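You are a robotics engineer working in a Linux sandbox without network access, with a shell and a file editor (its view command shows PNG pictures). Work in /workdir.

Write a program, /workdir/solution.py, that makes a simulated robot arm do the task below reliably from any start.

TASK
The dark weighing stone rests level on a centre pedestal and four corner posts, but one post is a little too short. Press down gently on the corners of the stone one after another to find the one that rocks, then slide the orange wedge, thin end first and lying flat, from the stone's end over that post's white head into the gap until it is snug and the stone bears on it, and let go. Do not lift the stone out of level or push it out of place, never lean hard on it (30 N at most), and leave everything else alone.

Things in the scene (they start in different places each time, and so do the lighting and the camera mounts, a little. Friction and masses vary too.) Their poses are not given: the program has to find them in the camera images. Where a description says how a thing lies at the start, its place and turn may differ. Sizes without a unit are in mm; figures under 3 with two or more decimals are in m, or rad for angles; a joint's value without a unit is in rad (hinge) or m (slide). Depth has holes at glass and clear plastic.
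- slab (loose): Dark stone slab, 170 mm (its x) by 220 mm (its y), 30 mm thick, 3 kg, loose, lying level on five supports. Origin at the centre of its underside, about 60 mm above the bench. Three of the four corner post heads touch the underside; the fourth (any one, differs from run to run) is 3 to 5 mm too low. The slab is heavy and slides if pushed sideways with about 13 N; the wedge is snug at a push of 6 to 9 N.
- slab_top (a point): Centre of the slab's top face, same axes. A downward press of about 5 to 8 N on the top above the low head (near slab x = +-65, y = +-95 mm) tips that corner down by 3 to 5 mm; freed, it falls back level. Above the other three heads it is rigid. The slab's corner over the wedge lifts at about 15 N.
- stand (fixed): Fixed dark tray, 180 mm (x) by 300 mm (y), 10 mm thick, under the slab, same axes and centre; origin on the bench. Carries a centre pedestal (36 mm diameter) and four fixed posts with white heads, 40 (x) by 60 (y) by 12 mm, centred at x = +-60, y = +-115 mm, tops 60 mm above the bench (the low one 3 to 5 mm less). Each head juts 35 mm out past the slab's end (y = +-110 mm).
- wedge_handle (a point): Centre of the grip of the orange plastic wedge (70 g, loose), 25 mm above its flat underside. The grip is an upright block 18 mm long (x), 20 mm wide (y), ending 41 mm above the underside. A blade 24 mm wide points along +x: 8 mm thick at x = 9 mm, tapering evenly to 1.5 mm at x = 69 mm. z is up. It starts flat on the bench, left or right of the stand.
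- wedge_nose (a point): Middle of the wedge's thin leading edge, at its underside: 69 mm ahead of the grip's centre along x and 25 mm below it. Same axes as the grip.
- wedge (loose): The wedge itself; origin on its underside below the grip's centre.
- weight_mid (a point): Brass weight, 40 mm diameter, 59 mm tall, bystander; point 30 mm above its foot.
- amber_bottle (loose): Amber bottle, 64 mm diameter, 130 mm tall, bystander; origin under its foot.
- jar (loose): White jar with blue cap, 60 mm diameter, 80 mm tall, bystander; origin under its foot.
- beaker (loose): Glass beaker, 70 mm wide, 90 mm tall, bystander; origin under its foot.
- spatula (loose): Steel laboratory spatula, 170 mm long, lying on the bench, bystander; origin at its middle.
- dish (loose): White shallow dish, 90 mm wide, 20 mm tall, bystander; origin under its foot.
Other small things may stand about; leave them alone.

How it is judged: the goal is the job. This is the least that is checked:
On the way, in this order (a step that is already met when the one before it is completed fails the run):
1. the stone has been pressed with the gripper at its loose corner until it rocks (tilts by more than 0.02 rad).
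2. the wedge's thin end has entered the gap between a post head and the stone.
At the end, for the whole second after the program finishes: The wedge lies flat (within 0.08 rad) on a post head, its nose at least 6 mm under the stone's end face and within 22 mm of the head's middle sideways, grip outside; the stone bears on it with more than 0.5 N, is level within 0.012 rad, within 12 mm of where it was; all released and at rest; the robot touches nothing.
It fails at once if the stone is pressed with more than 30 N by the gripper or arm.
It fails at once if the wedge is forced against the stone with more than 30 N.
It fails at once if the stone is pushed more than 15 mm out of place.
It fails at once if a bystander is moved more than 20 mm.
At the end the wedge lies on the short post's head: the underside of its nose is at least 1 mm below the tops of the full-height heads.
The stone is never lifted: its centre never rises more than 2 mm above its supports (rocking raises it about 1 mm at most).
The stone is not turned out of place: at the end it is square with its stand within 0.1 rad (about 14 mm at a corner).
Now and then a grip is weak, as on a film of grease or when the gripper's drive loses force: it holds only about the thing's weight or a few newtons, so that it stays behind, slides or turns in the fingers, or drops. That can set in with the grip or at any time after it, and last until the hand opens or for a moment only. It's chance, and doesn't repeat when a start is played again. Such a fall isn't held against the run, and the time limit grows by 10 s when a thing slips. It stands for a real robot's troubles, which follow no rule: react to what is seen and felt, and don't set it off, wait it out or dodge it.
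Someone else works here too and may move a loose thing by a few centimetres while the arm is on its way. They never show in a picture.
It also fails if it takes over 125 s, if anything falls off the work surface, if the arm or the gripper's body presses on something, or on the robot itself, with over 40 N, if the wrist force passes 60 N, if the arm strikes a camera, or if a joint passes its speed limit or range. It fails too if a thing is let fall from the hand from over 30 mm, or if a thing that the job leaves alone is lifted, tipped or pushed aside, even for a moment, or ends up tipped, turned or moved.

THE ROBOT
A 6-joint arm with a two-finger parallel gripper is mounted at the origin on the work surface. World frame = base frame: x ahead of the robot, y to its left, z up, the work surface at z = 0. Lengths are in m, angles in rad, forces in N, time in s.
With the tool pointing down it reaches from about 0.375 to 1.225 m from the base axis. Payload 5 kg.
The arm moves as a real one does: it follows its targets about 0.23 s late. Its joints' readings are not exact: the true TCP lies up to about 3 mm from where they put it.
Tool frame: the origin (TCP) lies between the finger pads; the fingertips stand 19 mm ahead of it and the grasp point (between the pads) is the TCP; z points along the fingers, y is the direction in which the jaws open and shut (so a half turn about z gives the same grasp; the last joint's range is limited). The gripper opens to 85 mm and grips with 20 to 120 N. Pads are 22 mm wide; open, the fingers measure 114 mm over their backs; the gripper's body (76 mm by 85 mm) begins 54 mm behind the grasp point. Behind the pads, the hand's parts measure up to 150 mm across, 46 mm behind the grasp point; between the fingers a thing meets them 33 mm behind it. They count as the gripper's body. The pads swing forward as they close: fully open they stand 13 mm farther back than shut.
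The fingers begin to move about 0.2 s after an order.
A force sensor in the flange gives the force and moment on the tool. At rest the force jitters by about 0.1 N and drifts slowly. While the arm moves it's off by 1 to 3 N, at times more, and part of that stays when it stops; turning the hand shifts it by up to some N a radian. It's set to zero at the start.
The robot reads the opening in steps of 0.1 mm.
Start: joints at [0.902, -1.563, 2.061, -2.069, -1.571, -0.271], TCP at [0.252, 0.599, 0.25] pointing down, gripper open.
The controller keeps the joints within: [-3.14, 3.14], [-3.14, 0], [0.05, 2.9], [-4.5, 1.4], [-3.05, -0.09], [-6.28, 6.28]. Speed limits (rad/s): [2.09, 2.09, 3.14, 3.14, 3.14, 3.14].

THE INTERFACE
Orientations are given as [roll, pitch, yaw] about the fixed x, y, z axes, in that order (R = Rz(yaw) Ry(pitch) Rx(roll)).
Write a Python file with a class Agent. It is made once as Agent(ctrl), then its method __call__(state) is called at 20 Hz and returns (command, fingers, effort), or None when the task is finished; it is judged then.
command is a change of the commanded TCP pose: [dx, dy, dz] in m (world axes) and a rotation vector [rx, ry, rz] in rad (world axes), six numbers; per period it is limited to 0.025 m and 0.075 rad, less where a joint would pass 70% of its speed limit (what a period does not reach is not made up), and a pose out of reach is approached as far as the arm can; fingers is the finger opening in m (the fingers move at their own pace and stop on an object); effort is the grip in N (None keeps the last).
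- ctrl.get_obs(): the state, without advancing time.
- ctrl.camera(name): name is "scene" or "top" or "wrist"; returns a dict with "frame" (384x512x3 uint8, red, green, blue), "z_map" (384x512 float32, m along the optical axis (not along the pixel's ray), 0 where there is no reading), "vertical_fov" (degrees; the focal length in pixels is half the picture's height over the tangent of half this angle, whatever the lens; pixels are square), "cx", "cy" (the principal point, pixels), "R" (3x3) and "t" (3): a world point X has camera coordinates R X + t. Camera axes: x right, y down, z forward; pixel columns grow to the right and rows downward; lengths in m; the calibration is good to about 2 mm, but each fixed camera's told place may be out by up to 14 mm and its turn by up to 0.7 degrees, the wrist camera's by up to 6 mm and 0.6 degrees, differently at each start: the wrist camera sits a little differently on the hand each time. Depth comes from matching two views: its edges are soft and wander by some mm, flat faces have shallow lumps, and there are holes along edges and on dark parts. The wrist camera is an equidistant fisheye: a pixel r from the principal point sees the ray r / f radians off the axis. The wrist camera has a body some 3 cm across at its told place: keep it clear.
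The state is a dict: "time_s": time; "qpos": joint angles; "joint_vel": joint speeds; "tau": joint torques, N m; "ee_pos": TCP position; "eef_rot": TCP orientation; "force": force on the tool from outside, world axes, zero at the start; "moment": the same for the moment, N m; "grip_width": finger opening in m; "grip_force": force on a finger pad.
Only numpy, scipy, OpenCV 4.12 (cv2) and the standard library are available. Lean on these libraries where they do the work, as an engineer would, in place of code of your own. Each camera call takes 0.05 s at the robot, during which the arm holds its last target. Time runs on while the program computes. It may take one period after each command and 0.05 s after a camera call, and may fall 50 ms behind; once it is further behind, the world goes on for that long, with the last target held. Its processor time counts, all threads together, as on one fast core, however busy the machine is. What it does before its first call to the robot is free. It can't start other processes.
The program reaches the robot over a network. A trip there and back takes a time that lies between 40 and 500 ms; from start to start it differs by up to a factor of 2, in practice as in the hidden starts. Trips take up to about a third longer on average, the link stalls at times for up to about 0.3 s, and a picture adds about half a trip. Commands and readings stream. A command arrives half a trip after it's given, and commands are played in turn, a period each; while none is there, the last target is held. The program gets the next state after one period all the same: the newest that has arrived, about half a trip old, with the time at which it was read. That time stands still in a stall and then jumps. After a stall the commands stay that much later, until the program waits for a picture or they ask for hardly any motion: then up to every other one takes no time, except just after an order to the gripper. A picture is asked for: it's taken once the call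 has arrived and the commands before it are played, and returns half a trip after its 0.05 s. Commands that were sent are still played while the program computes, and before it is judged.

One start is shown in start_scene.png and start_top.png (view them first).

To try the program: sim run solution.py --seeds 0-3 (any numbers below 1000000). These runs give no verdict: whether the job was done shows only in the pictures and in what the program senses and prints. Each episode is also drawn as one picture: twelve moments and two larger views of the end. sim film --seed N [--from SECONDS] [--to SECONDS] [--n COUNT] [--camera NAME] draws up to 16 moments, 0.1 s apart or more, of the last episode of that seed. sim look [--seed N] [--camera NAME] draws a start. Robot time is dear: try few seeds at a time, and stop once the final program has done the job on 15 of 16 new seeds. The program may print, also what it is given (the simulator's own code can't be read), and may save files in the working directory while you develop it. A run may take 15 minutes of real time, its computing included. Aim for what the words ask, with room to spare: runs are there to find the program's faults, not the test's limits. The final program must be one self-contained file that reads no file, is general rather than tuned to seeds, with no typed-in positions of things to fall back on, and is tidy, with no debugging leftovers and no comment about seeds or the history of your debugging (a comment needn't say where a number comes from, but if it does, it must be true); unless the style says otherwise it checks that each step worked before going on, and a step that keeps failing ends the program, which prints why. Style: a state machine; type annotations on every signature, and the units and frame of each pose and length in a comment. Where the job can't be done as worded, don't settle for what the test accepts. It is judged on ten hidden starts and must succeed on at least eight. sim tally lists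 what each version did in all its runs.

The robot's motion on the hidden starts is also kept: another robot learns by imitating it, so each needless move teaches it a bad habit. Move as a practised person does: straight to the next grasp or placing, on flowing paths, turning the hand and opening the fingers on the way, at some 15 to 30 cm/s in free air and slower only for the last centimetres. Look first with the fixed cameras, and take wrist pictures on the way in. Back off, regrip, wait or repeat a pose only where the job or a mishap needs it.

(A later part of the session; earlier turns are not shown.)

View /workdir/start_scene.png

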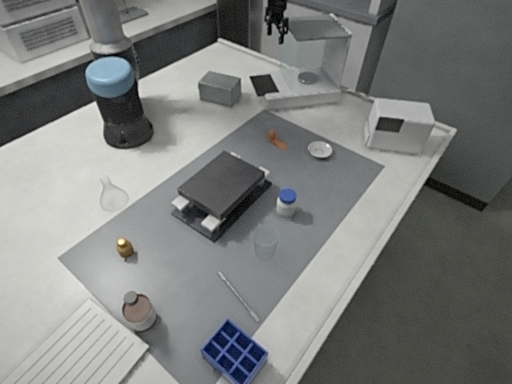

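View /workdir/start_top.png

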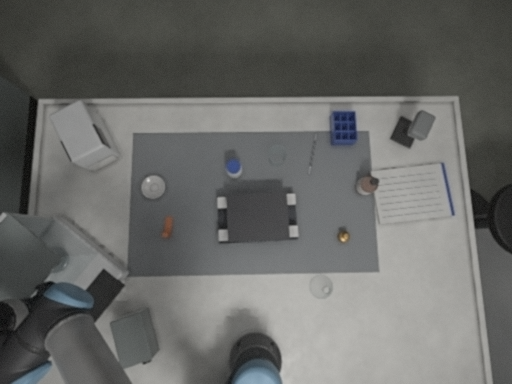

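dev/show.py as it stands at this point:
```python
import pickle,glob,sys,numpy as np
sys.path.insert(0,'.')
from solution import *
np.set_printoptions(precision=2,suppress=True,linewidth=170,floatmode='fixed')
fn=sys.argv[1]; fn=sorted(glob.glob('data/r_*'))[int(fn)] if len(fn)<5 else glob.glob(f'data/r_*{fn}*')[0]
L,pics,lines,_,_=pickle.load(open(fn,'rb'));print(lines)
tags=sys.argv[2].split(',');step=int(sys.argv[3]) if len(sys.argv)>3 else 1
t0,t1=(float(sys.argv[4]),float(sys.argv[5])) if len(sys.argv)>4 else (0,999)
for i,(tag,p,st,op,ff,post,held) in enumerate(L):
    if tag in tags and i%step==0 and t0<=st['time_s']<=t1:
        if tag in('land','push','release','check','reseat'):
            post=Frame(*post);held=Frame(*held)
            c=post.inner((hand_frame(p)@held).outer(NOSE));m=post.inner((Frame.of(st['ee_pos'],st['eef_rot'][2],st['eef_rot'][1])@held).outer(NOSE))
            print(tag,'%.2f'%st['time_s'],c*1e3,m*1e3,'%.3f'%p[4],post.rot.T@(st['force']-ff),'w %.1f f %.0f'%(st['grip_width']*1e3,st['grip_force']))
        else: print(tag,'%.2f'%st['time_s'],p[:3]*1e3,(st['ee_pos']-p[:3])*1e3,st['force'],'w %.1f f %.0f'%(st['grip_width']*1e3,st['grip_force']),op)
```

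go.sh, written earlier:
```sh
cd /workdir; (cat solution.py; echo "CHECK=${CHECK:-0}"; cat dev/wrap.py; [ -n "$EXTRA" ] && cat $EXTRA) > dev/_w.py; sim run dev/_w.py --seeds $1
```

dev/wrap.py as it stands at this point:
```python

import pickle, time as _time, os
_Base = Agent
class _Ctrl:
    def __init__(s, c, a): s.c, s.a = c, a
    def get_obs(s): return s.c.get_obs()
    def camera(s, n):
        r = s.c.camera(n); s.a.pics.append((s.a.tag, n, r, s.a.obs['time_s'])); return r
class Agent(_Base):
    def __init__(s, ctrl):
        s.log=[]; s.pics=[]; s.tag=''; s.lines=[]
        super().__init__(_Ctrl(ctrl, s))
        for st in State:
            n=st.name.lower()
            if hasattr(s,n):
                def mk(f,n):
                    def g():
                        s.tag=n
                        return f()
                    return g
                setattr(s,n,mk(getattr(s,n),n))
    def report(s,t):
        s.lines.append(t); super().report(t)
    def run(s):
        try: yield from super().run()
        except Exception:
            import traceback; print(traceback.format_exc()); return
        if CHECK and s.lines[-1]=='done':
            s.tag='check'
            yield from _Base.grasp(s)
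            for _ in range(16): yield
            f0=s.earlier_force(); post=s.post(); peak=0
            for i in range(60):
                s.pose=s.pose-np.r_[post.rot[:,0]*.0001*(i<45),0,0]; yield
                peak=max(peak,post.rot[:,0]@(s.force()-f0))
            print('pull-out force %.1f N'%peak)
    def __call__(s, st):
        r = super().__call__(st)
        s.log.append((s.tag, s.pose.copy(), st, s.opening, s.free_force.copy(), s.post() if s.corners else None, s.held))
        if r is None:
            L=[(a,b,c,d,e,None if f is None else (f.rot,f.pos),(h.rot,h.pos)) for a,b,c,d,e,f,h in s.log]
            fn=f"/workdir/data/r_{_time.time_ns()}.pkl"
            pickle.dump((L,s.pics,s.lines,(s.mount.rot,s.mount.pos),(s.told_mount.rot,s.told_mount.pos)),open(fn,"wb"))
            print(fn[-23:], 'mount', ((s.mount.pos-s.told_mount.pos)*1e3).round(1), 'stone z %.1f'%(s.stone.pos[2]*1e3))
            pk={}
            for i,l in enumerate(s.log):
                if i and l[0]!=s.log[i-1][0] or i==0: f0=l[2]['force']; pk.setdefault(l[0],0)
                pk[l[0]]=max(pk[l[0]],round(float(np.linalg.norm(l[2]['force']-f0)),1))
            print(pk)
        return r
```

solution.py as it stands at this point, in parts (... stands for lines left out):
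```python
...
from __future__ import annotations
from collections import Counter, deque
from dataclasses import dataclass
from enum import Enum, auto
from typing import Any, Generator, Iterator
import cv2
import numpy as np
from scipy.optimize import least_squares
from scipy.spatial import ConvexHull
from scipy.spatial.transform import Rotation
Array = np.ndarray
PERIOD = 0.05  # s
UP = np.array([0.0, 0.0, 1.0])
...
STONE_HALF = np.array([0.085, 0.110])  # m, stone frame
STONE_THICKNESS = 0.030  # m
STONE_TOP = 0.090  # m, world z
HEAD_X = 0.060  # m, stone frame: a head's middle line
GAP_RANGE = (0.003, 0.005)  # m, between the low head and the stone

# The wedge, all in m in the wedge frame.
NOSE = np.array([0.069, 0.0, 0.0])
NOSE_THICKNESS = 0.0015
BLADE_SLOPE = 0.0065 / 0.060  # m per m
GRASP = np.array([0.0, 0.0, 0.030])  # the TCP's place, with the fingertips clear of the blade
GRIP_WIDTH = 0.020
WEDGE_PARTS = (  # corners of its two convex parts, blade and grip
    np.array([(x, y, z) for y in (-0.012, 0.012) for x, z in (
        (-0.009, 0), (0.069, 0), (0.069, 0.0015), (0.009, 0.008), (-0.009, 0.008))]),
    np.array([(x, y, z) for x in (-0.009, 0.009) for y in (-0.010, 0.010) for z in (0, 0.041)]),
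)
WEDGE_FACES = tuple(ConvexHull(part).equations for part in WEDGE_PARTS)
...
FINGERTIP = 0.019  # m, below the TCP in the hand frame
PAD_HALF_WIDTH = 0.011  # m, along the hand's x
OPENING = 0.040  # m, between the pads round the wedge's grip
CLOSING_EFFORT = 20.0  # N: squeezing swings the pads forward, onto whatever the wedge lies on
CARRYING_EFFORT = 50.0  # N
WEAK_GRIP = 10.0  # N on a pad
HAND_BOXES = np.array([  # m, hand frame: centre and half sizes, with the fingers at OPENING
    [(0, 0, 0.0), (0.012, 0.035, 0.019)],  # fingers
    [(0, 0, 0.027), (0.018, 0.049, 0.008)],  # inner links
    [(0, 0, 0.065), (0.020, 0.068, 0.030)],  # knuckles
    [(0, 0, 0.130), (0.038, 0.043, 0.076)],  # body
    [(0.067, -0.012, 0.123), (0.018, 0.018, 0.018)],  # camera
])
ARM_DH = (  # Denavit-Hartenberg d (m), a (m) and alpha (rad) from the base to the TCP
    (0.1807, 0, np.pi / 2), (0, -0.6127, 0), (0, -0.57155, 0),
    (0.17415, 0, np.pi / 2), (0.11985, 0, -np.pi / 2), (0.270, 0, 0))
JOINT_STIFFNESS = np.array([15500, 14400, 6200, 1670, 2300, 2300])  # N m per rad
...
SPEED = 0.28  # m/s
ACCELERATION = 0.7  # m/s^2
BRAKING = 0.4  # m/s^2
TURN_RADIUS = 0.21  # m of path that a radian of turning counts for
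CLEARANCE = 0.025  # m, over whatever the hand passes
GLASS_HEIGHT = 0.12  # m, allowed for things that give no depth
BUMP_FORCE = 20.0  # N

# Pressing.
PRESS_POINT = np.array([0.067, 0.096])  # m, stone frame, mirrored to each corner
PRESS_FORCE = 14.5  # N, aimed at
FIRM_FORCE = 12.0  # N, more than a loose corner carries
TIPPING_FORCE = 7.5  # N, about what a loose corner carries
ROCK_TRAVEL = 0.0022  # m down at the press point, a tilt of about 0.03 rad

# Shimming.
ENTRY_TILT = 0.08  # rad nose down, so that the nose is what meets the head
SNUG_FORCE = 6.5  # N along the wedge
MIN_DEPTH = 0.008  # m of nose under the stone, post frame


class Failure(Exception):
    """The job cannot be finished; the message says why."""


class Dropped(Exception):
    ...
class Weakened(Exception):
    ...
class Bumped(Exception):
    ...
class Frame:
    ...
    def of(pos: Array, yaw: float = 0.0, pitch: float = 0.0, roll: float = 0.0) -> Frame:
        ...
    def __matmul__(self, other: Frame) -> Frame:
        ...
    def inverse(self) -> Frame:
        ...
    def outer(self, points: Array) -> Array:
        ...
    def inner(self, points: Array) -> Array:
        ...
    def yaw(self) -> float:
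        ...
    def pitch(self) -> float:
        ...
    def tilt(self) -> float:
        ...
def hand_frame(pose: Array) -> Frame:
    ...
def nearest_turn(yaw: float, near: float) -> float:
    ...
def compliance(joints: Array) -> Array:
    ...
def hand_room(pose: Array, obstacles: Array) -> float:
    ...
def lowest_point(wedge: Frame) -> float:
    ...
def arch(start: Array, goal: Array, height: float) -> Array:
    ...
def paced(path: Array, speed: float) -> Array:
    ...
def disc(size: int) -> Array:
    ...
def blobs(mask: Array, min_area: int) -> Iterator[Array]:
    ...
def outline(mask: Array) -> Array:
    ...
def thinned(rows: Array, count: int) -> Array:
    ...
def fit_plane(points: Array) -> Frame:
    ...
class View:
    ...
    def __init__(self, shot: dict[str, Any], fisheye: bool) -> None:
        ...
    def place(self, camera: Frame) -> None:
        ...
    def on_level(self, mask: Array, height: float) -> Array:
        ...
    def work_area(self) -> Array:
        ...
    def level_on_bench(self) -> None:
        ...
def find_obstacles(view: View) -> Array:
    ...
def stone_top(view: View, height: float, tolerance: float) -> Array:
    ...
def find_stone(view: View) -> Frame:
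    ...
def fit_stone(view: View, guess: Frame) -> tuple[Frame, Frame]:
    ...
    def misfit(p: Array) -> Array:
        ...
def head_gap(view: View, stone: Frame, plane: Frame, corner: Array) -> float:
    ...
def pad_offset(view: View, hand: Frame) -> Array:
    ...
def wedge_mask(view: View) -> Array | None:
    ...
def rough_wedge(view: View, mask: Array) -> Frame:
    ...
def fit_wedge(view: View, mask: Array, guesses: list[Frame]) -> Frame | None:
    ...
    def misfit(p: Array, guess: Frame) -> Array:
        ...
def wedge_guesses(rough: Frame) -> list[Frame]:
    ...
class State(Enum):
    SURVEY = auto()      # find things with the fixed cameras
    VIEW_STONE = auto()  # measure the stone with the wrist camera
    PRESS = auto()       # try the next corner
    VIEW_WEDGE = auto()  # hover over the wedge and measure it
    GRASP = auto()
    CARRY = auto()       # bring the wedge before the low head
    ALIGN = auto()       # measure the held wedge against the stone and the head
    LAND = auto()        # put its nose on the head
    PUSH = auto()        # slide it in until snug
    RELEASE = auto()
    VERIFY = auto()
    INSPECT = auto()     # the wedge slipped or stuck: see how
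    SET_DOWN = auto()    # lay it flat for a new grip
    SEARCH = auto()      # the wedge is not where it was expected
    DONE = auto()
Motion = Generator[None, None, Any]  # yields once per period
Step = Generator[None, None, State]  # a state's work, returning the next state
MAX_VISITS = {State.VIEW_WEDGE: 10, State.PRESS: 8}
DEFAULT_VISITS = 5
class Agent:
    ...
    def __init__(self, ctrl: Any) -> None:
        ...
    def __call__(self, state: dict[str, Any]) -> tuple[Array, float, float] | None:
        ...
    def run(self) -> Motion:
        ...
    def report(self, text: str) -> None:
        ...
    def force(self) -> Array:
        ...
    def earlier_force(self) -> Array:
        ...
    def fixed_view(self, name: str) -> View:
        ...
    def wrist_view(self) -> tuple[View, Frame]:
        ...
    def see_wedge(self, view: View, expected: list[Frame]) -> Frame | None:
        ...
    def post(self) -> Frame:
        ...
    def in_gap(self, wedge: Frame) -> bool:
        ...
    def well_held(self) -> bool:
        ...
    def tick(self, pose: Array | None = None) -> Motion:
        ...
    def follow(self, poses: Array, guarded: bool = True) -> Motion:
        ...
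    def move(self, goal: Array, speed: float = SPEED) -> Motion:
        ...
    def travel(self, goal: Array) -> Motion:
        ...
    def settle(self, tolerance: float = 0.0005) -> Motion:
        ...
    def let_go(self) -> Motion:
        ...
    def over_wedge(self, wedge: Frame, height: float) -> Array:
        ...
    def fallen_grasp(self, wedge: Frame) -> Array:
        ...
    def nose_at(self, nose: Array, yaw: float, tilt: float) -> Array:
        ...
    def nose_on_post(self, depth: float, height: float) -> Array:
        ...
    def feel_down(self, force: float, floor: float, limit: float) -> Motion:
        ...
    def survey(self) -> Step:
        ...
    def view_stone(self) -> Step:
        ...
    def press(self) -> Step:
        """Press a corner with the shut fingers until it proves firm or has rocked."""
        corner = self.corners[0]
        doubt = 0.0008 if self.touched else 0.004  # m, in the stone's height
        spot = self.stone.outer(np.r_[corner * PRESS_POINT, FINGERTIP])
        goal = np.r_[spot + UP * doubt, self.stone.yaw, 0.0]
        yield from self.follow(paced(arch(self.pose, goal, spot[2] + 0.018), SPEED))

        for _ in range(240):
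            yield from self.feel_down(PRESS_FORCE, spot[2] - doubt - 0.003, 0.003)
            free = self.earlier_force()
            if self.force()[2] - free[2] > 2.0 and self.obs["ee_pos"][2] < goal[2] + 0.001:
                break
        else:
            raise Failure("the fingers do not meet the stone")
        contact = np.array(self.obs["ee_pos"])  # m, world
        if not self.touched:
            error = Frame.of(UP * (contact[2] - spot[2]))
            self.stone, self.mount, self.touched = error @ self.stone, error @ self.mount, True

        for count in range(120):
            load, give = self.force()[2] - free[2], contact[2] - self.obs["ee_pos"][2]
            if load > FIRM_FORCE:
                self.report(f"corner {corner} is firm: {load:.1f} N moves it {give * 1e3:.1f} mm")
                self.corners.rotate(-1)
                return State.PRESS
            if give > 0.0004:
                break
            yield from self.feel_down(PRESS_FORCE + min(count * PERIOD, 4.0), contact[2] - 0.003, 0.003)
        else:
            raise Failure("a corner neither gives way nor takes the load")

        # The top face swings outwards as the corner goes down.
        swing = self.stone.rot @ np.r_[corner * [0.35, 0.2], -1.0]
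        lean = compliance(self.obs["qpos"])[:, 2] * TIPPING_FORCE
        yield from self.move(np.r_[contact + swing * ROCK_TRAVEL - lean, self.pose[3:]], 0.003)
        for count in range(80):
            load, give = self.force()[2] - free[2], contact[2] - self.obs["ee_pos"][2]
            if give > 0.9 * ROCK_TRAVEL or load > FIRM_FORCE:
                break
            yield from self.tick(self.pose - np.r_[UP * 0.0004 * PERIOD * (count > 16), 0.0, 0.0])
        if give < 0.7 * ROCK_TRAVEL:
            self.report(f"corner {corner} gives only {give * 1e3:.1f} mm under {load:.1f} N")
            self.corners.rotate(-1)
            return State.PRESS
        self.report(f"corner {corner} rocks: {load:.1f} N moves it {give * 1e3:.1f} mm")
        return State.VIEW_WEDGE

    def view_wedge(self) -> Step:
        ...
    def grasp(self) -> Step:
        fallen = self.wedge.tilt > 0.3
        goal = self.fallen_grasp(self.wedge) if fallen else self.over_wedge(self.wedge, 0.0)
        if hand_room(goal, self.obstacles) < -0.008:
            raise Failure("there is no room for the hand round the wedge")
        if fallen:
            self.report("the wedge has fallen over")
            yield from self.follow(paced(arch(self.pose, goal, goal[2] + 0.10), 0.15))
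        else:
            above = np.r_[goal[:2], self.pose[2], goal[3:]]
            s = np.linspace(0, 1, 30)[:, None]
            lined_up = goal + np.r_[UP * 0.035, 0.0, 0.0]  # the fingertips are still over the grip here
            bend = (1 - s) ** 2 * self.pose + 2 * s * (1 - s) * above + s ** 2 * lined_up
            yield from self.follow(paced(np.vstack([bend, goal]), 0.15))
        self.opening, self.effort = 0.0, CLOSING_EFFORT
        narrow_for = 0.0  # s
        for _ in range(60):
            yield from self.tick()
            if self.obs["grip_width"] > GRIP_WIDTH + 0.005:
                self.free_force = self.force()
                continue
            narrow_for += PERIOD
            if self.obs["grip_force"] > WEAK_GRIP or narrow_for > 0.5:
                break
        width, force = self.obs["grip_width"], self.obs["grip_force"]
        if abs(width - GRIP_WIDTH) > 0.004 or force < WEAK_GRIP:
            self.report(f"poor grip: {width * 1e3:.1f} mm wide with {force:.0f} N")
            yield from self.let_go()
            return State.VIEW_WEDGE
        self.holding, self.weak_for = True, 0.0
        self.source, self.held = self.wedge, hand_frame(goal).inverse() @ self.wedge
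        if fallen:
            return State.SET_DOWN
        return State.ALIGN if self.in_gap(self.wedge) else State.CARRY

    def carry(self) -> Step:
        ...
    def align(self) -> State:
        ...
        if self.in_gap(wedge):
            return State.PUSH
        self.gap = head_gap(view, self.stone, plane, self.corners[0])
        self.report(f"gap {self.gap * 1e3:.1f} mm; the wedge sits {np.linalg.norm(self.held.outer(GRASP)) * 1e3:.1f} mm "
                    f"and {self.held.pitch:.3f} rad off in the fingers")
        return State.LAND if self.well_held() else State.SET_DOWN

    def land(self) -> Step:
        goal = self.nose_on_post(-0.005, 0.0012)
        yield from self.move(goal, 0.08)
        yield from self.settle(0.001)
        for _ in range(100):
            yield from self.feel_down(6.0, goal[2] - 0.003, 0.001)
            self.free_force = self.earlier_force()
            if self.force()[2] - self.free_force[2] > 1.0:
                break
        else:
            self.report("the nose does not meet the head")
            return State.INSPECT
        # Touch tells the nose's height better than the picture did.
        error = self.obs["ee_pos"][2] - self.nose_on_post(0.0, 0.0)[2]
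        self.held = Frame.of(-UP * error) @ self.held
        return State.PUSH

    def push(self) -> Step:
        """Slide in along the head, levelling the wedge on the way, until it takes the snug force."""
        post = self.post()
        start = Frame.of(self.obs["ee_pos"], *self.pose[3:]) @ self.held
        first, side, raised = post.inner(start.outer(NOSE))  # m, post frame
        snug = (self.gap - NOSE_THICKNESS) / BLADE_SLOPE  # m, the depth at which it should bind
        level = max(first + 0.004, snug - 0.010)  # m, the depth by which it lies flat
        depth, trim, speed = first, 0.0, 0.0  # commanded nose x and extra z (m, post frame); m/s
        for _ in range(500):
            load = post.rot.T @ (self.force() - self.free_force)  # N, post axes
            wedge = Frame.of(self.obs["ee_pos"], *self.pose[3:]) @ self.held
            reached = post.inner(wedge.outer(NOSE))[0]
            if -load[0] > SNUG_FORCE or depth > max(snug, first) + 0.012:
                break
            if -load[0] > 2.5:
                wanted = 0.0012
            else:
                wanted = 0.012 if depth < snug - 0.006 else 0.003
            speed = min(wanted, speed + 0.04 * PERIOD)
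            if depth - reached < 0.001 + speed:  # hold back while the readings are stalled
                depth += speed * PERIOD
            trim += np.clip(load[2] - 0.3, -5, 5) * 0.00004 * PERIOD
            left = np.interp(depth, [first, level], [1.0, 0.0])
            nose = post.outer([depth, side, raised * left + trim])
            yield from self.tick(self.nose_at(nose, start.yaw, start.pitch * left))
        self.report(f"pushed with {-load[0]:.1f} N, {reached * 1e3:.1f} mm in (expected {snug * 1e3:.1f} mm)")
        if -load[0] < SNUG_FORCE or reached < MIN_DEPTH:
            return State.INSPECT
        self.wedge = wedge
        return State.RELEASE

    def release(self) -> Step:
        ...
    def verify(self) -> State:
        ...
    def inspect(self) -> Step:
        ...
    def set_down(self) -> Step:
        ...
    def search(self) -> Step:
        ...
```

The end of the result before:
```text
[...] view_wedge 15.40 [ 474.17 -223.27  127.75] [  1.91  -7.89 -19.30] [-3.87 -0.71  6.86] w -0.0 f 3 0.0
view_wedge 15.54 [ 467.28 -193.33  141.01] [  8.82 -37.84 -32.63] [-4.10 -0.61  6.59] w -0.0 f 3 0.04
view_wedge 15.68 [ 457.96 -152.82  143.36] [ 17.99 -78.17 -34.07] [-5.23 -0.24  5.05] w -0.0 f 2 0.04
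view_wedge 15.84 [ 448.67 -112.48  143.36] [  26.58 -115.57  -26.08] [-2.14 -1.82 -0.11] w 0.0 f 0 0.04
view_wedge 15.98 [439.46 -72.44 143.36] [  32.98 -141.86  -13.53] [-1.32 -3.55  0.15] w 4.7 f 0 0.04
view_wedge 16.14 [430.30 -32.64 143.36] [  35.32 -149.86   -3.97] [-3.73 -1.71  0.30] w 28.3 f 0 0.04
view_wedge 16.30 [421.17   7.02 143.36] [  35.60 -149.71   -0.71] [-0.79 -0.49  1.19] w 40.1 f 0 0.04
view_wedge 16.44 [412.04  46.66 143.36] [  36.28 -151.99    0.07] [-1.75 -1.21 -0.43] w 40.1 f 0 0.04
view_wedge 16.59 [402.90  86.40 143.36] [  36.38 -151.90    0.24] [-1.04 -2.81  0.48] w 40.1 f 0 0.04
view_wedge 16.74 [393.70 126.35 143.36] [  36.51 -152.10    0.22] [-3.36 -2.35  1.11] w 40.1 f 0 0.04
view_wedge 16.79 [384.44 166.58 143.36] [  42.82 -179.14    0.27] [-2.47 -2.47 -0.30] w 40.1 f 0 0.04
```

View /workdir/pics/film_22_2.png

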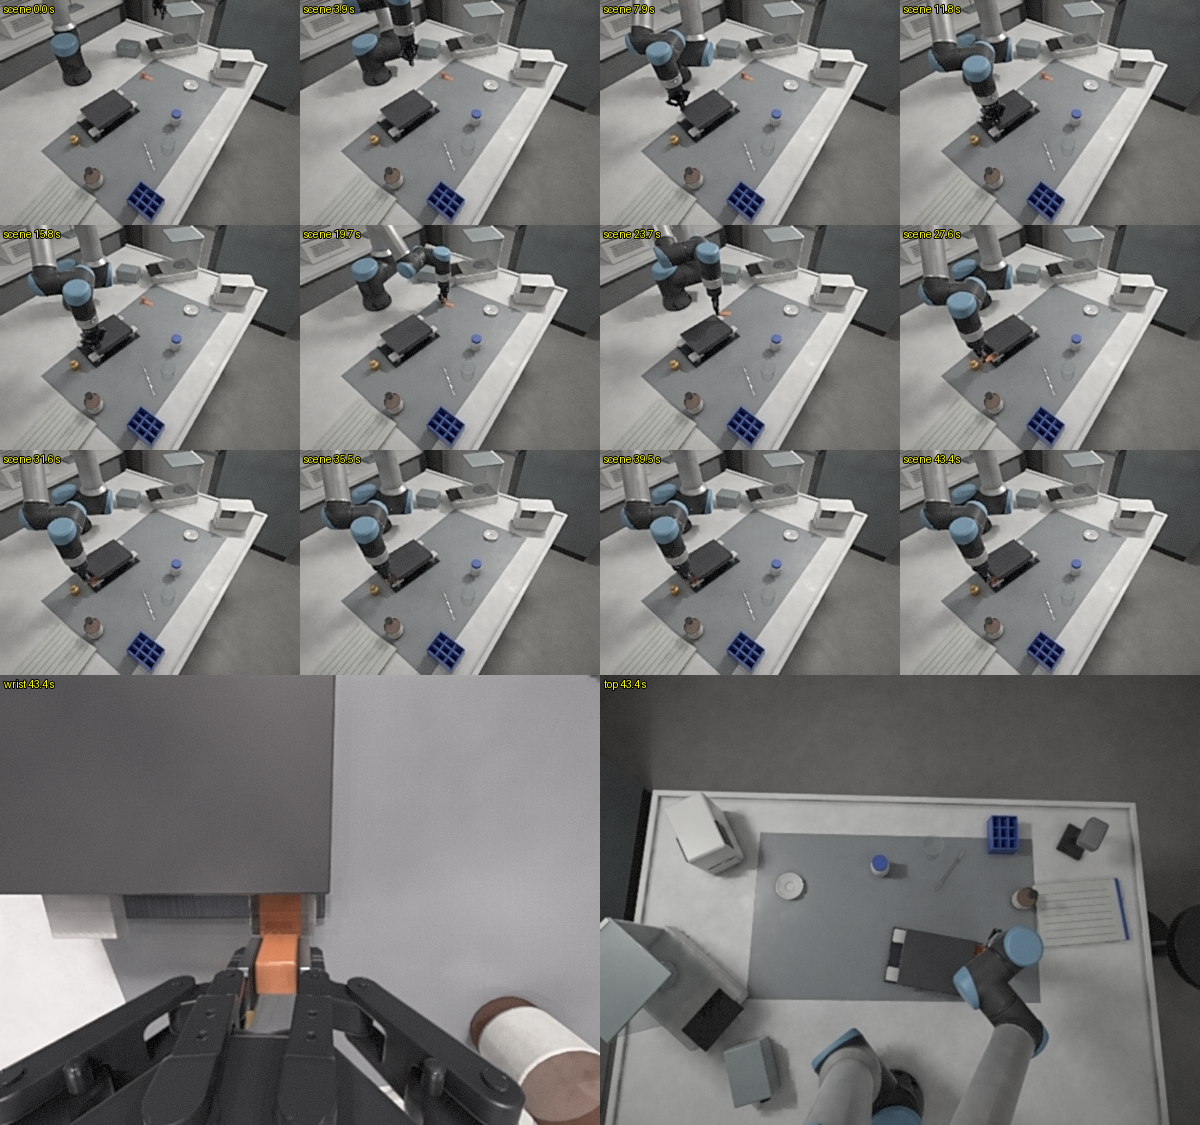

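```bash
cd /workdir; python3 - <<'E'
s=open('solution.py').read()
def rep(a,b):
    global s
    assert s.count(a)==1,(s.count(a),a)
    s=s.replace(a,b)
def between(a,b,new):
    global s
    i=s.index(a); j=s.index(b,i) if b else len(s)
    s=s[:i]+new+s[j:]
rep("PRESS_FORCE = 14.5","PRESS_FORCE = 16.0")
rep("            if give > 0.0004:","            if give > 0.0002 + max(load - 5.0, 0.0) * 0.00003:  # more than the fingertips yield")
rep("self.pose[3:]], 0.003)\n        for count in range(80)","self.pose[3:]], 0.005)\n        for count in range(80)")
between("        self.opening, self.effort = 0.0, CLOSING_EFFORT","            if self.obs[\"grip_width\"] > GRIP_WIDTH + 0.005",'''        wedged = self.in_gap(self.wedge)
        if wedged:
            yield from self.settle(0.00015)
        self.opening, self.effort = 0.0, CLOSING_EFFORT
        narrow_for = 0.0  # s
        for count in range(60):
            # Begin the lift as the pads arrive, so that they do not press the wedge onto its support.
            rise = 0.0006 if 2 <= count < 7 and not wedged else 0.0  # m
            yield from self.tick(self.pose + np.r_[UP * rise, 0.0, 0.0])
''')
rep("hand_frame(goal).inverse() @ self.wedge","Frame.of(self.obs[\"ee_pos\"], *goal[3:]).inverse() @ self.wedge")
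rep("return State.ALIGN if self.in_gap(self.wedge) else State.CARRY","return State.ALIGN if wedged else State.CARRY")
rep("GRASP = np.array([0.0, 0.0, 0.030])","GRASP = np.array([0.0, 0.0, 0.029])")
between("    def land(","    def push(",'''    def land(self) -> Step:
        touch = self.nose_on_post(0.0, 0.0)[2]  # m, world: the TCP's height with the nose on the head
        yield from self.move(self.nose_on_post(-0.005, 0.0005), 0.08)
        for _ in range(100):
            yield from self.feel_down(10.0, touch - 0.002, 0.002)
            self.free_force = self.earlier_force()
            load, above = self.force()[2] - self.free_force[2], self.obs["ee_pos"][2] - touch
            if load > (1.0 if above < 0.0005 else 3.0) and above < 0.002:
                self.held = Frame.of(-UP * above) @ self.held  # touch tells the nose's height best
                return State.PUSH
            if above < -0.0018:
                break
        self.report("the nose does not meet the head")
        return State.INSPECT

''')
between("            if -load[0] > 2.5:","            trim +=",'''            if depth < snug - 0.004 and -load[0] < 3.0:
                speed = min(0.015, speed + 0.05 * PERIOD)
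                limit = reached + 0.012
            else:  # lead the readings by no more than would bring the push to its aim
                speed = 0.004
                bend = (post.rot.T @ compliance(self.obs["qpos"]) @ post.rot @ load)[0]  # m, the arm's yield
                limit = reached - bend + (PUSH_FORCE + load[0]) / WEDGE_STIFFNESS
            depth += np.clip(limit - depth, 0.0, speed * PERIOD)
''')
rep('''SNUG_FORCE = 6.5  # N along the wedge
''','''PUSH_FORCE = 8.0  # N along the wedge, aimed at
SNUG_FORCE = 6.5  # N along the wedge, enough
WEDGE_STIFFNESS = 4500.0  # N per m of commanded push once it binds, on the high side
''')
open('solution.py','w').write(s)
s=open('dev/wrap.py').read()
s=s.replace('''    def report(s,t):
''','''    def report(s,t):
        if CHECK and 'rocks' in t:
            v,_=s.wrist_view(); m=v.valid&(np.abs(s.stone.inner(v.points))<[.08,.105,.008]).all(-1)
            if m.sum()>500: t+=' [tilt %.3f]'%fit_plane(v.points[m]).tilt
        if t.startswith('pushed'): t+=' [land err %.2f]'%((s.held.pos[2]-s.h0)*1e3)
        if t.startswith('gap'): s.h0=s.held.pos[2]
''').replace("s.tag=''; s.lines","s.tag=''; s.h0=0; s.lines").replace("print('pull-out force %.1f N'%peak)","print('pull-out force %.1f N'%peak, 'squeeze',(f0-s.free_force).round(1))")
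open('dev/wrap.py','w').write(s)
E
CHECK=1 bash dev/go.sh 3-6;  python3 dev/show.py -1 land,push,release 3
```

```text
seed 3: ran (44.98 s)
  peaks (forces smoothed over 0.04 s; joint_speed as a share of its limit): {'wrist_N': 13.85, 'joint_speed': 0.41}; upsets: ['wedge was moved 25 mm at 13.2 s']
  printed:
      8.8 s  corner [-1. -1.] is firm: 12.1 N moves it 0.1 mm
     12.1 s  corner [ 1. -1.] is firm: 12.2 N moves it 0.2 mm
     15.6 s  corner [1. 1.] is firm: 12.1 N moves it 0.1 mm
     19.5 s  corner [-1.  1.] rocks: 6.4 N moves it 2.1 mm [tilt 0.024]
     27.6 s  gap 3.9 mm; the wedge sits 1.8 mm and 0.001 rad off in the fingers
     35.5 s  pushed with 6.5 N, 25.2 mm in (expected 22.5 mm) [land err 0.09]
     36.8 s  nose 24.8 mm in, -2.0 mm off the middle, wedge tilted 0.026 rad, stone 0.005 rad
     36.8 s  done
    pull-out force 5.6 N squeeze [ 1.  -0.   0.1]
    1799214690809430088.pkl mount [ 0.1  1.  -2.4] stone z 90.9
    {'survey': 0, 'view_stone': 3.7, 'press': 14.2, 'view_wedge': 9.3, 'grasp': 2.4, 'carry': 4.1, 'land': 3.1, 'push': 6.6, 'release': 6.8, 'check': 6.2}
seed 4: ran (38.99 s, 0.05 s of it while the program computed)
  peaks (forces smoothed over 0.04 s; joint_speed as a share of its limit): {'wrist_N': 16.71, 'joint_speed': 0.44}
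  printed:
      8.4 s  corner [-1. -1.] is firm: 12.1 N moves it 0.1 mm
     12.2 s  corner [ 1. -1.] rocks: 7.0 N moves it 2.0 mm [tilt 0.026]
     21.3 s  gap 3.2 mm; the wedge sits 2.9 mm and 0.055 rad off in the fingers
     29.7 s  pushed with 6.6 N, 19.3 mm in (expected 15.8 mm) [land err 0.62]
     31.0 s  nose 19.1 mm in, -1.1 mm off the middle, wedge tilted 0.025 rad, stone 0.004 rad
     31.0 s  done
    pull-out force 13.1 N squeeze [-2.1 -0.5  2.6]
    1799214688690653755.pkl mount [-1.  -0.1  5.1] stone z 91.4
    {'survey': 0, 'view_stone': 6.5, 'press': 14.6, 'view_wedge': 11.9, 'grasp': 2.1, 'carry': 7.3, 'land': 1.8, 'push': 6.8, 'release': 7.7, 'check': 18.0}
seed 5: ran (36.5 s, 0.05 s of it while the program computed)
  peaks (forces smoothed over 0.04 s; joint_speed as a share of its limit): {'wrist_N': 8.18, 'joint_speed': 0.36}
  printed:
      9.9 s  corner [-1. -1.] rocks: 7.3 N moves it 2.1 mm [tilt 0.023]
     17.1 s  gap 3.8 mm; the wedge sits 1.8 mm and -0.007 rad off in the fingers
     26.7 s  pushed with 7.1 N, 26.1 mm in (expected 21.0 mm) [land err 0.61]
     28.1 s  nose 25.6 mm in, -0.2 mm off the middle, wedge tilted 0.001 rad, stone 0.005 rad
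     28.1 s  done
    pull-out force 3.7 N squeeze [-1.   0.6  2.1]
    1799214686016340184.pkl mount [-3.8  1.4  2.4] stone z 91.4
    {'survey': 0, 'view_stone': 5.2, 'press': 7.5, 'view_wedge': 8.7, 'grasp': 3.1, 'carry': 20.6, 'land': 2.9, 'push': 6.1, 'release': 8.0, 'check': 5.5}
seed 6: ran (49.38 s)
  peaks (forces smoothed over 0.04 s; joint_speed as a share of its limit): {'wrist_N': 14.01, 'joint_speed': 0.44}
  printed:
      7.8 s  corner [-1.  1.] is firm: 12.3 N moves it 0.1 mm
     10.4 s  corner [1. 1.] is firm: 12.5 N moves it 0.2 mm
     14.0 s  corner [ 1. -1.] rocks: 6.4 N moves it 2.0 mm [tilt 0.028]
     19.5 s  gap 3.3 mm; the wedge sits 2.2 mm and 0.002 rad off in the fingers
     22.9 s  the nose does not meet the head
     24.6 s  gap 3.4 mm; the wedge sits 2.4 mm and -0.026 rad off in the fingers
     27.8 s  the nose does not meet the head
     29.4 s  gap 3.4 mm; the wedge sits 2.7 mm and -0.049 rad off in the fingers
     32.6 s  the nose does not meet the head
     34.3 s  gap 3.4 mm; the wedge sits 2.8 mm and -0.075 rad off in the fingers
     37.5 s  the nose does not meet the head
     39.1 s  gap 3.2 mm; the wedge sits 3.1 mm and -0.107 rad off in the fingers
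     42.3 s  the nose does not meet the head
     47.9 s  giving up: CARRY keeps failing
    1799214697168352619.pkl mount [-0.2  2.4 -7. ] stone z 90.1
    {'survey': 0, 'view_stone': 7.0, 'press': 14.7, 'view_wedge': 10.0, 'grasp': 3.0, 'carry': 3.5, 'land': 2.6, 'inspect': 0.7, 'set_down': 3.1}
seed 3 drawn, picture: /workdir/pics/film_26_3.png
seed 4 drawn, picture: /workdir/pics/film_26_4.png
seed 5 drawn, picture: /workdir/pics/film_26_5.png
seed 6 drawn, picture: /workdir/pics/film_26_6.png
4 run
['corner [-1.  1.] is firm: 12.3 N moves it 0.1 mm', 'corner [1. 1.] is firm: 12.5 N moves it 0.2 mm', 'corner [ 1. -1.] rocks: 6.4 N moves it 2.0 mm [tilt 0.028]', 'gap 3.3 mm; the wedge sits 2.2 mm and 0.002 rad off in the fingers', 'the nose does not meet the head', 'gap 3.4 mm; the wedge sits 2.4 mm and -0.026 rad off in the fingers', 'the nose does not meet the head', 'gap 3.4 mm; the wedge sits 2.7 mm and -0.049 rad off in the fingers', 'the nose does not meet the head', 'gap 3.4 mm; the wedge sits 2.8 mm and -0.075 rad off in the fingers', 'the nose does not meet the head', 'gap 3.2 mm; the wedge sits 3.1 mm and -0.107 rad off in the fingers', 'the nose does not meet the head', 'giving up: CARRY keeps failing']
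land 19.52 [-23.43  -1.27  25.26] [-49.91  26.58  32.40] 0.082 [ 0.20  2.56 -0.73] w 19.8 f 14
land 20.09 [-18.02  -0.90  18.00] [-24.85  -0.44  26.64] 0.081 [ 0.61  2.51 -0.98] w 19.8 f 14
land 20.15 [-11.35  -0.44   9.03] [-24.58  -0.76  26.48] 0.079 [ 1.13  2.55 -0.56] w 19.8 f 14
land 20.38 [-6.15 -0.08  2.05] [-22.59  -1.15  24.11] 0.078 [ 0.67  2.34 -1.13] w 19.8 f 14
land 20.54 [-5.00  0.00  0.50] [-20.74  -1.04  21.62] 0.078 [-0.44  2.58  0.26] w 19.8 f 14
land 20.68 [-5.00  0.00  0.50] [-17.36  -0.91  17.10] 0.078 [-0.70  0.67 -0.26] w 19.8 f 14
land 20.84 [-5.00  0.00  0.50] [-11.63  -0.46   9.36] 0.078 [-0.89  0.13  0.38] w 19.8 f 14
land 20.98 [-5.00  0.00  0.50] [-7.64 -0.09  3.99] 0.078 [ 0.18  0.36 -0.42] w 19.8 f 14
land 21.13 [-5.00  0.00  0.50] [-5.77  0.04  1.50] 0.078 [-0.04 -0.28 -0.82] w 19.8 f 14
land 21.29 [-4.89  0.30  0.20] [-5.19  0.06  0.73] 0.078 [ 0.28 -0.56 -0.94] w 19.8 f 14
land 21.44 [-4.79  0.60 -0.10] [-5.04  0.06  0.53] 0.078 [-0.03 -0.71  0.24] w 19.8 f 14
land 21.59 [-4.69  0.87 -0.37] [-4.97  0.14  0.39] 0.078 [-0.04 -0.08  0.37] w 19.8 f 14
land 21.74 [-4.61  1.11 -0.61] [-4.87  0.36  0.16] 0.078 [-0.12  0.17  0.63] w 19.8 f 14
land 21.88 [-4.51  1.38 -0.88] [-4.78  0.62 -0.11] 0.078 [-0.13 -0.18  0.32] w 19.8 f 14
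land 22.04 [-4.42  1.65 -1.15] [-4.68  0.90 -0.39] 0.078 [ 0.03  0.04 -0.20] w 19.8 f 14
land 22.18 [-4.34  1.86 -1.36] [-4.61  1.11 -0.60] 0.078 [ 0.22 -0.10  0.24] w 19.8 f 14
land 22.34 [-4.25  2.14 -1.63] [-4.51  1.38 -0.87] 0.078 [0.26 0.30 0.31] w 19.8 f 14
land 22.48 [-4.16  2.38 -1.87] [-4.43  1.62 -1.11] 0.078 [ 0.09  0.27 -0.12] w 19.8 f 14
land 22.63 [-4.12  2.51 -2.00] [-4.34  1.87 -1.36] 0.078 [ 0.24  0.33 -0.19] w 19.8 f 14
land 22.78 [-4.12  2.51 -2.00] [-4.25  2.12 -1.61] 0.078 [ 0.09 -0.27 -0.31] w 19.8 f 14
land 24.61 [-27.04   1.00  25.05] [-22.85   1.44  44.95] 0.104 [ 1.09 -0.12  0.45] w 19.8 f 14
land 25.10 [-20.55   0.70  17.82] [-27.79   1.14  26.92] 0.104 [ 0.63 -0.55 -0.17] w 19.8 f 14
land 25.24 [-12.70   0.35   9.08] [-27.71   1.08  26.18] 0.105 [0.19 0.16 0.26] w 19.8 f 14
land 25.40 [-6.35  0.06  2.01] [-25.63   0.88  23.58] 0.106 [-0.12 -0.16 -0.00] w 19.8 f 14
land 25.54 [-5.00  0.00  0.50] [-20.46   0.64  17.73] 0.106 [-0.44 -1.10 -0.65] w 19.8 f 14
land 25.70 [-5.00  0.00  0.50] [-13.17   0.36   9.56] 0.106 [-0.28  0.55 -0.31] w 19.8 f 14
land 25.85 [-5.00  0.00  0.50] [-8.04  0.23  3.82] 0.106 [-0.24 -0.56 -0.72] w 19.8 f 14
land 26.00 [-5.00  0.00  0.50] [-5.89  0.14  1.44] 0.106 [-0.23  0.13 -0.47] w 19.8 f 14
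land 26.15 [-4.90  0.30  0.20] [-5.23  0.08  0.73] 0.106 [-0.26  0.37 -0.23] w 19.8 f 14
land 26.30 [-4.79  0.60 -0.10] [-5.05  0.06  0.53] 0.106 [-0.11  0.00  0.09] w 19.8 f 14
land 26.45 [-4.69  0.88 -0.38] [-4.97  0.14  0.39] 0.106 [-0.27  0.00 -0.38] w 19.8 f 14
land 26.60 [-4.61  1.11 -0.62] [-4.88  0.36  0.15] 0.106 [-0.13 -0.26  0.00] w 19.8 f 14
land 26.75 [-4.52  1.38 -0.89] [-4.77  0.64 -0.13] 0.106 [ 0.20 -0.19  0.29] w 19.8 f 14
land 26.90 [-4.42  1.66 -1.16] [-4.68  0.90 -0.39] 0.106 [0.10 0.07 0.17] w 19.8 f 14
land 27.05 [-4.34  1.88 -1.39] [-4.60  1.12 -0.62] 0.106 [-0.01 -0.28  0.78] w 19.8 f 14
land 27.20 [-4.25  2.15 -1.66] [-4.51  1.39 -0.89] 0.106 [-0.46 -0.25  0.27] w 19.8 f 14
land 27.35 [-4.16  2.41 -1.92] [-4.42  1.65 -1.15] 0.106 [-0.52 -0.29  0.50] w 19.8 f 14
land 27.50 [-4.13  2.49 -2.00] [-4.34  1.90 -1.39] 0.106 [ 0.06 -0.19  0.02] w 19.8 f 14
land 27.64 [-4.13  2.49 -2.00] [-4.25  2.14 -1.64] 0.106 [ 0.20 -0.41  0.39] w 19.8 f 14
land 29.80 [-25.96   0.69  23.34] [-27.94   0.91  28.25] 0.131 [-0.21 -0.00 -0.47] w 19.8 f 14
land 29.95 [-18.14   0.43  14.82] [-28.18   0.86  26.52] 0.130 [ 0.68  0.21 -0.33] w 19.8 f 14
land 30.10 [-10.22   0.17   6.19] [-27.73   0.76  25.52] 0.130 [ 0.19  0.44 -0.57] w 19.8 f 14
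land 30.25 [-5.69  0.02  1.25] [-24.13   0.56  21.42] 0.129 [-0.00  0.58  0.14] w 19.8 f 14
land 30.40 [-5.00 -0.00  0.50] [-17.64   0.37  14.26] 0.129 [-0.99  0.41  0.33] w 19.8 f 14
land 30.55 [-5.00 -0.00  0.50] [-10.91   0.23   6.88] 0.129 [-0.75 -0.16 -0.23] w 19.8 f 14
land 30.69 [-5.00 -0.00  0.50] [-7.08  0.18  2.71] 0.129 [ 1.06 -0.11 -1.21] w 19.8 f 14
land 30.84 [-4.97  0.10  0.40] [-5.58  0.11  1.10] 0.129 [ 0.54 -0.92 -0.42] w 19.8 f 14
land 31.00 [-4.90  0.28  0.21] [-5.14  0.07  0.62] 0.129 [ 0.30 -0.12  0.35] w 19.8 f 14
land 31.14 [-4.80  0.58 -0.09] [-5.02  0.06  0.50] 0.129 [-0.03  0.07  0.40] w 19.8 f 14
land 31.29 [-4.69  0.88 -0.39] [-4.95  0.15  0.37] 0.129 [-0.04 -0.03  0.42] w 19.8 f 14
land 31.43 [-4.63  1.08 -0.59] [-4.89  0.32  0.19] 0.129 [-0.10  0.16  0.63] w 19.8 f 14
land 31.59 [-4.53  1.35 -0.87] [-4.79  0.60 -0.09] 0.129 [-0.36  0.50 -0.42] w 19.8 f 14
land 31.73 [-4.44  1.61 -1.13] [-4.70  0.85 -0.35] 0.129 [-0.20  0.46 -0.13] w 19.8 f 14
land 31.90 [-4.34  1.88 -1.40] [-4.61  1.12 -0.62] 0.129 [-0.15  0.22 -0.06] w 19.8 f 14
land 32.05 [-4.26  2.12 -1.63] [-4.53  1.35 -0.86] 0.129 [ 0.02 -0.01  0.32] w 19.8 f 14
land 32.20 [-4.18  2.37 -1.89] [-4.44  1.61 -1.12] 0.129 [-0.03 -0.15  0.48] w 19.8 f 14
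land 32.34 [-4.14  2.48 -2.00] [-4.36  1.85 -1.35] 0.129 [-0.16 -0.07  0.40] w 19.8 f 14
land 32.49 [-4.14  2.48 -2.00] [-4.27  2.09 -1.60] 0.129 [ 0.21 -0.30  0.39] w 19.8 f 14
land 34.33 [-27.33   0.84  24.93] [-22.76   1.26  44.33] 0.158 [-0.32 -0.38 -0.06] w 19.7 f 14
land 34.81 [-20.75   0.60  17.73] [-28.06   0.99  26.91] 0.157 [-0.15  0.06 -0.76] w 19.7 f 14
land 34.95 [-12.82   0.30   9.05] [-28.00   0.93  26.09] 0.156 [-0.03  0.21 -0.77] w 19.7 f 14
land 35.10 [-6.37  0.05  2.00] [-26.10   0.75  23.72] 0.155 [ 0.14 -0.62  0.24] w 19.7 f 14
land 35.25 [-5.00  0.00  0.50] [-20.65   0.54  17.65] 0.155 [ 0.03 -0.71 -0.35] w 19.7 f 14
land 35.41 [-5.00  0.00  0.50] [-13.28   0.30   9.53] 0.155 [ 0.41 -1.16 -0.62] w 19.7 f 14
land 35.56 [-5.00  0.00  0.50] [-8.08  0.21  3.81] 0.155 [ 0.25 -0.79 -0.85] w 19.7 f 14
land 35.71 [-5.00  0.00  0.50] [-5.90  0.13  1.43] 0.155 [-0.19 -0.19 -0.50] w 19.7 f 14
land 35.85 [-4.90  0.30  0.20] [-5.26  0.09  0.75] 0.155 [-0.57  0.30  0.08] w 19.7 f 14
land 36.01 [-4.80  0.59 -0.10] [-5.05  0.06  0.53] 0.155 [-0.14  0.31  0.38] w 19.7 f 14
land 36.16 [-4.70  0.88 -0.39] [-4.97  0.14  0.39] 0.155 [-0.30  0.19  0.43] w 19.7 f 14
land 36.31 [-4.62  1.11 -0.63] [-4.88  0.36  0.15] 0.155 [-0.11  0.26  0.04] w 19.7 f 14
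land 36.46 [-4.52  1.39 -0.91] [-4.78  0.63 -0.13] 0.155 [ 0.14 -0.10 -0.07] w 19.7 f 14
land 36.61 [-4.43  1.65 -1.18] [-4.69  0.90 -0.40] 0.155 [-0.20  0.09 -0.03] w 19.7 f 14
land 36.76 [-4.35  1.89 -1.41] [-4.61  1.13 -0.63] 0.155 [-0.18 -0.31  0.24] w 19.7 f 14
land 36.91 [-4.26  2.15 -1.68] [-4.52  1.39 -0.90] 0.155 [ 0.14 -0.05  0.14] w 19.7 f 14
land 37.06 [-4.17  2.41 -1.94] [-4.43  1.65 -1.16] 0.155 [ 0.09 -0.01  0.25] w 19.7 f 14
land 37.20 [-4.15  2.47 -2.00] [-4.35  1.88 -1.40] 0.155 [-0.09 -0.22 -0.21] w 19.7 f 14
land 37.35 [-4.15  2.47 -2.00] [-4.26  2.14 -1.66] 0.155 [ 0.05 -0.14 -0.27] w 19.7 f 14
land 39.52 [-25.53   0.55  23.41] [-27.46   0.76  28.28] 0.185 [ 0.24  0.41 -0.13] w 19.7 f 14
land 39.67 [-17.87   0.35  14.85] [-27.69   0.71  26.57] 0.186 [-0.28  0.70 -0.27] w 19.7 f 14
land 39.81 [-10.09   0.14   6.17] [-27.33   0.62  25.68] 0.186 [-0.43  0.69 -0.01] w 19.7 f 14
land 39.97 [-5.67  0.02  1.25] [-23.91   0.45  21.66] 0.187 [ 0.09 -0.00 -0.68] w 19.7 f 14
land 40.11 [-5.00  0.00  0.50] [-18.10   0.30  15.11] 0.187 [-0.01 -0.94  0.62] w 19.7 f 14
land 40.27 [-5.00  0.00  0.50] [-11.07   0.20   7.22] 0.187 [ 0.34 -0.24  0.57] w 19.7 f 14
land 40.41 [-5.00  0.00  0.50] [-7.17  0.16  2.86] 0.187 [-0.07 -0.18 -0.63] w 19.7 f 14
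land 40.57 [-4.97  0.10  0.40] [-5.57  0.10  1.09] 0.187 [ 0.04  0.04 -0.50] w 19.7 f 14
land 40.72 [-4.86  0.39  0.10] [-5.14  0.08  0.63] 0.187 [ 0.19 -0.14 -0.50] w 19.7 f 14
land 40.87 [-4.76  0.68 -0.20] [-5.02  0.07  0.49] 0.187 [ 0.29 -0.38 -0.05] w 19.7 f 14
land 41.02 [-4.67  0.95 -0.47] [-4.94  0.20  0.32] 0.187 [ 0.04 -0.31 -0.20] w 19.7 f 14
land 41.16 [-4.59  1.19 -0.72] [-4.85  0.43  0.07] 0.187 [-0.51 -0.23 -0.11] w 19.7 f 14
land 41.31 [-4.49  1.47 -1.00] [-4.75  0.71 -0.21] 0.187 [-0.38 -0.17  0.03] w 19.7 f 14
land 41.47 [-4.40  1.72 -1.26] [-4.67  0.96 -0.47] 0.187 [-0.40 -0.09  0.43] w 19.7 f 14
land 41.62 [-4.32  1.96 -1.51] [-4.58  1.20 -0.72] 0.187 [-0.35  0.00  0.43] w 19.7 f 14
land 41.77 [-4.22  2.24 -1.79] [-4.49  1.47 -1.00] 0.187 [0.25 0.03 0.53] w 19.7 f 14
land 41.92 [-4.15  2.44 -2.00] [-4.40  1.72 -1.25] 0.187 [0.18 0.07 0.14] w 19.7 f 14
land 42.07 [-4.15  2.44 -2.00] [-4.31  1.97 -1.51] 0.187 [ 0.18 -0.03 -0.14] w 19.7 f 14
land 42.21 [-4.15  2.44 -2.00] [-4.23  2.22 -1.76] 0.187 [ 0.34  0.16 -0.15] w 19.7 f 14
```

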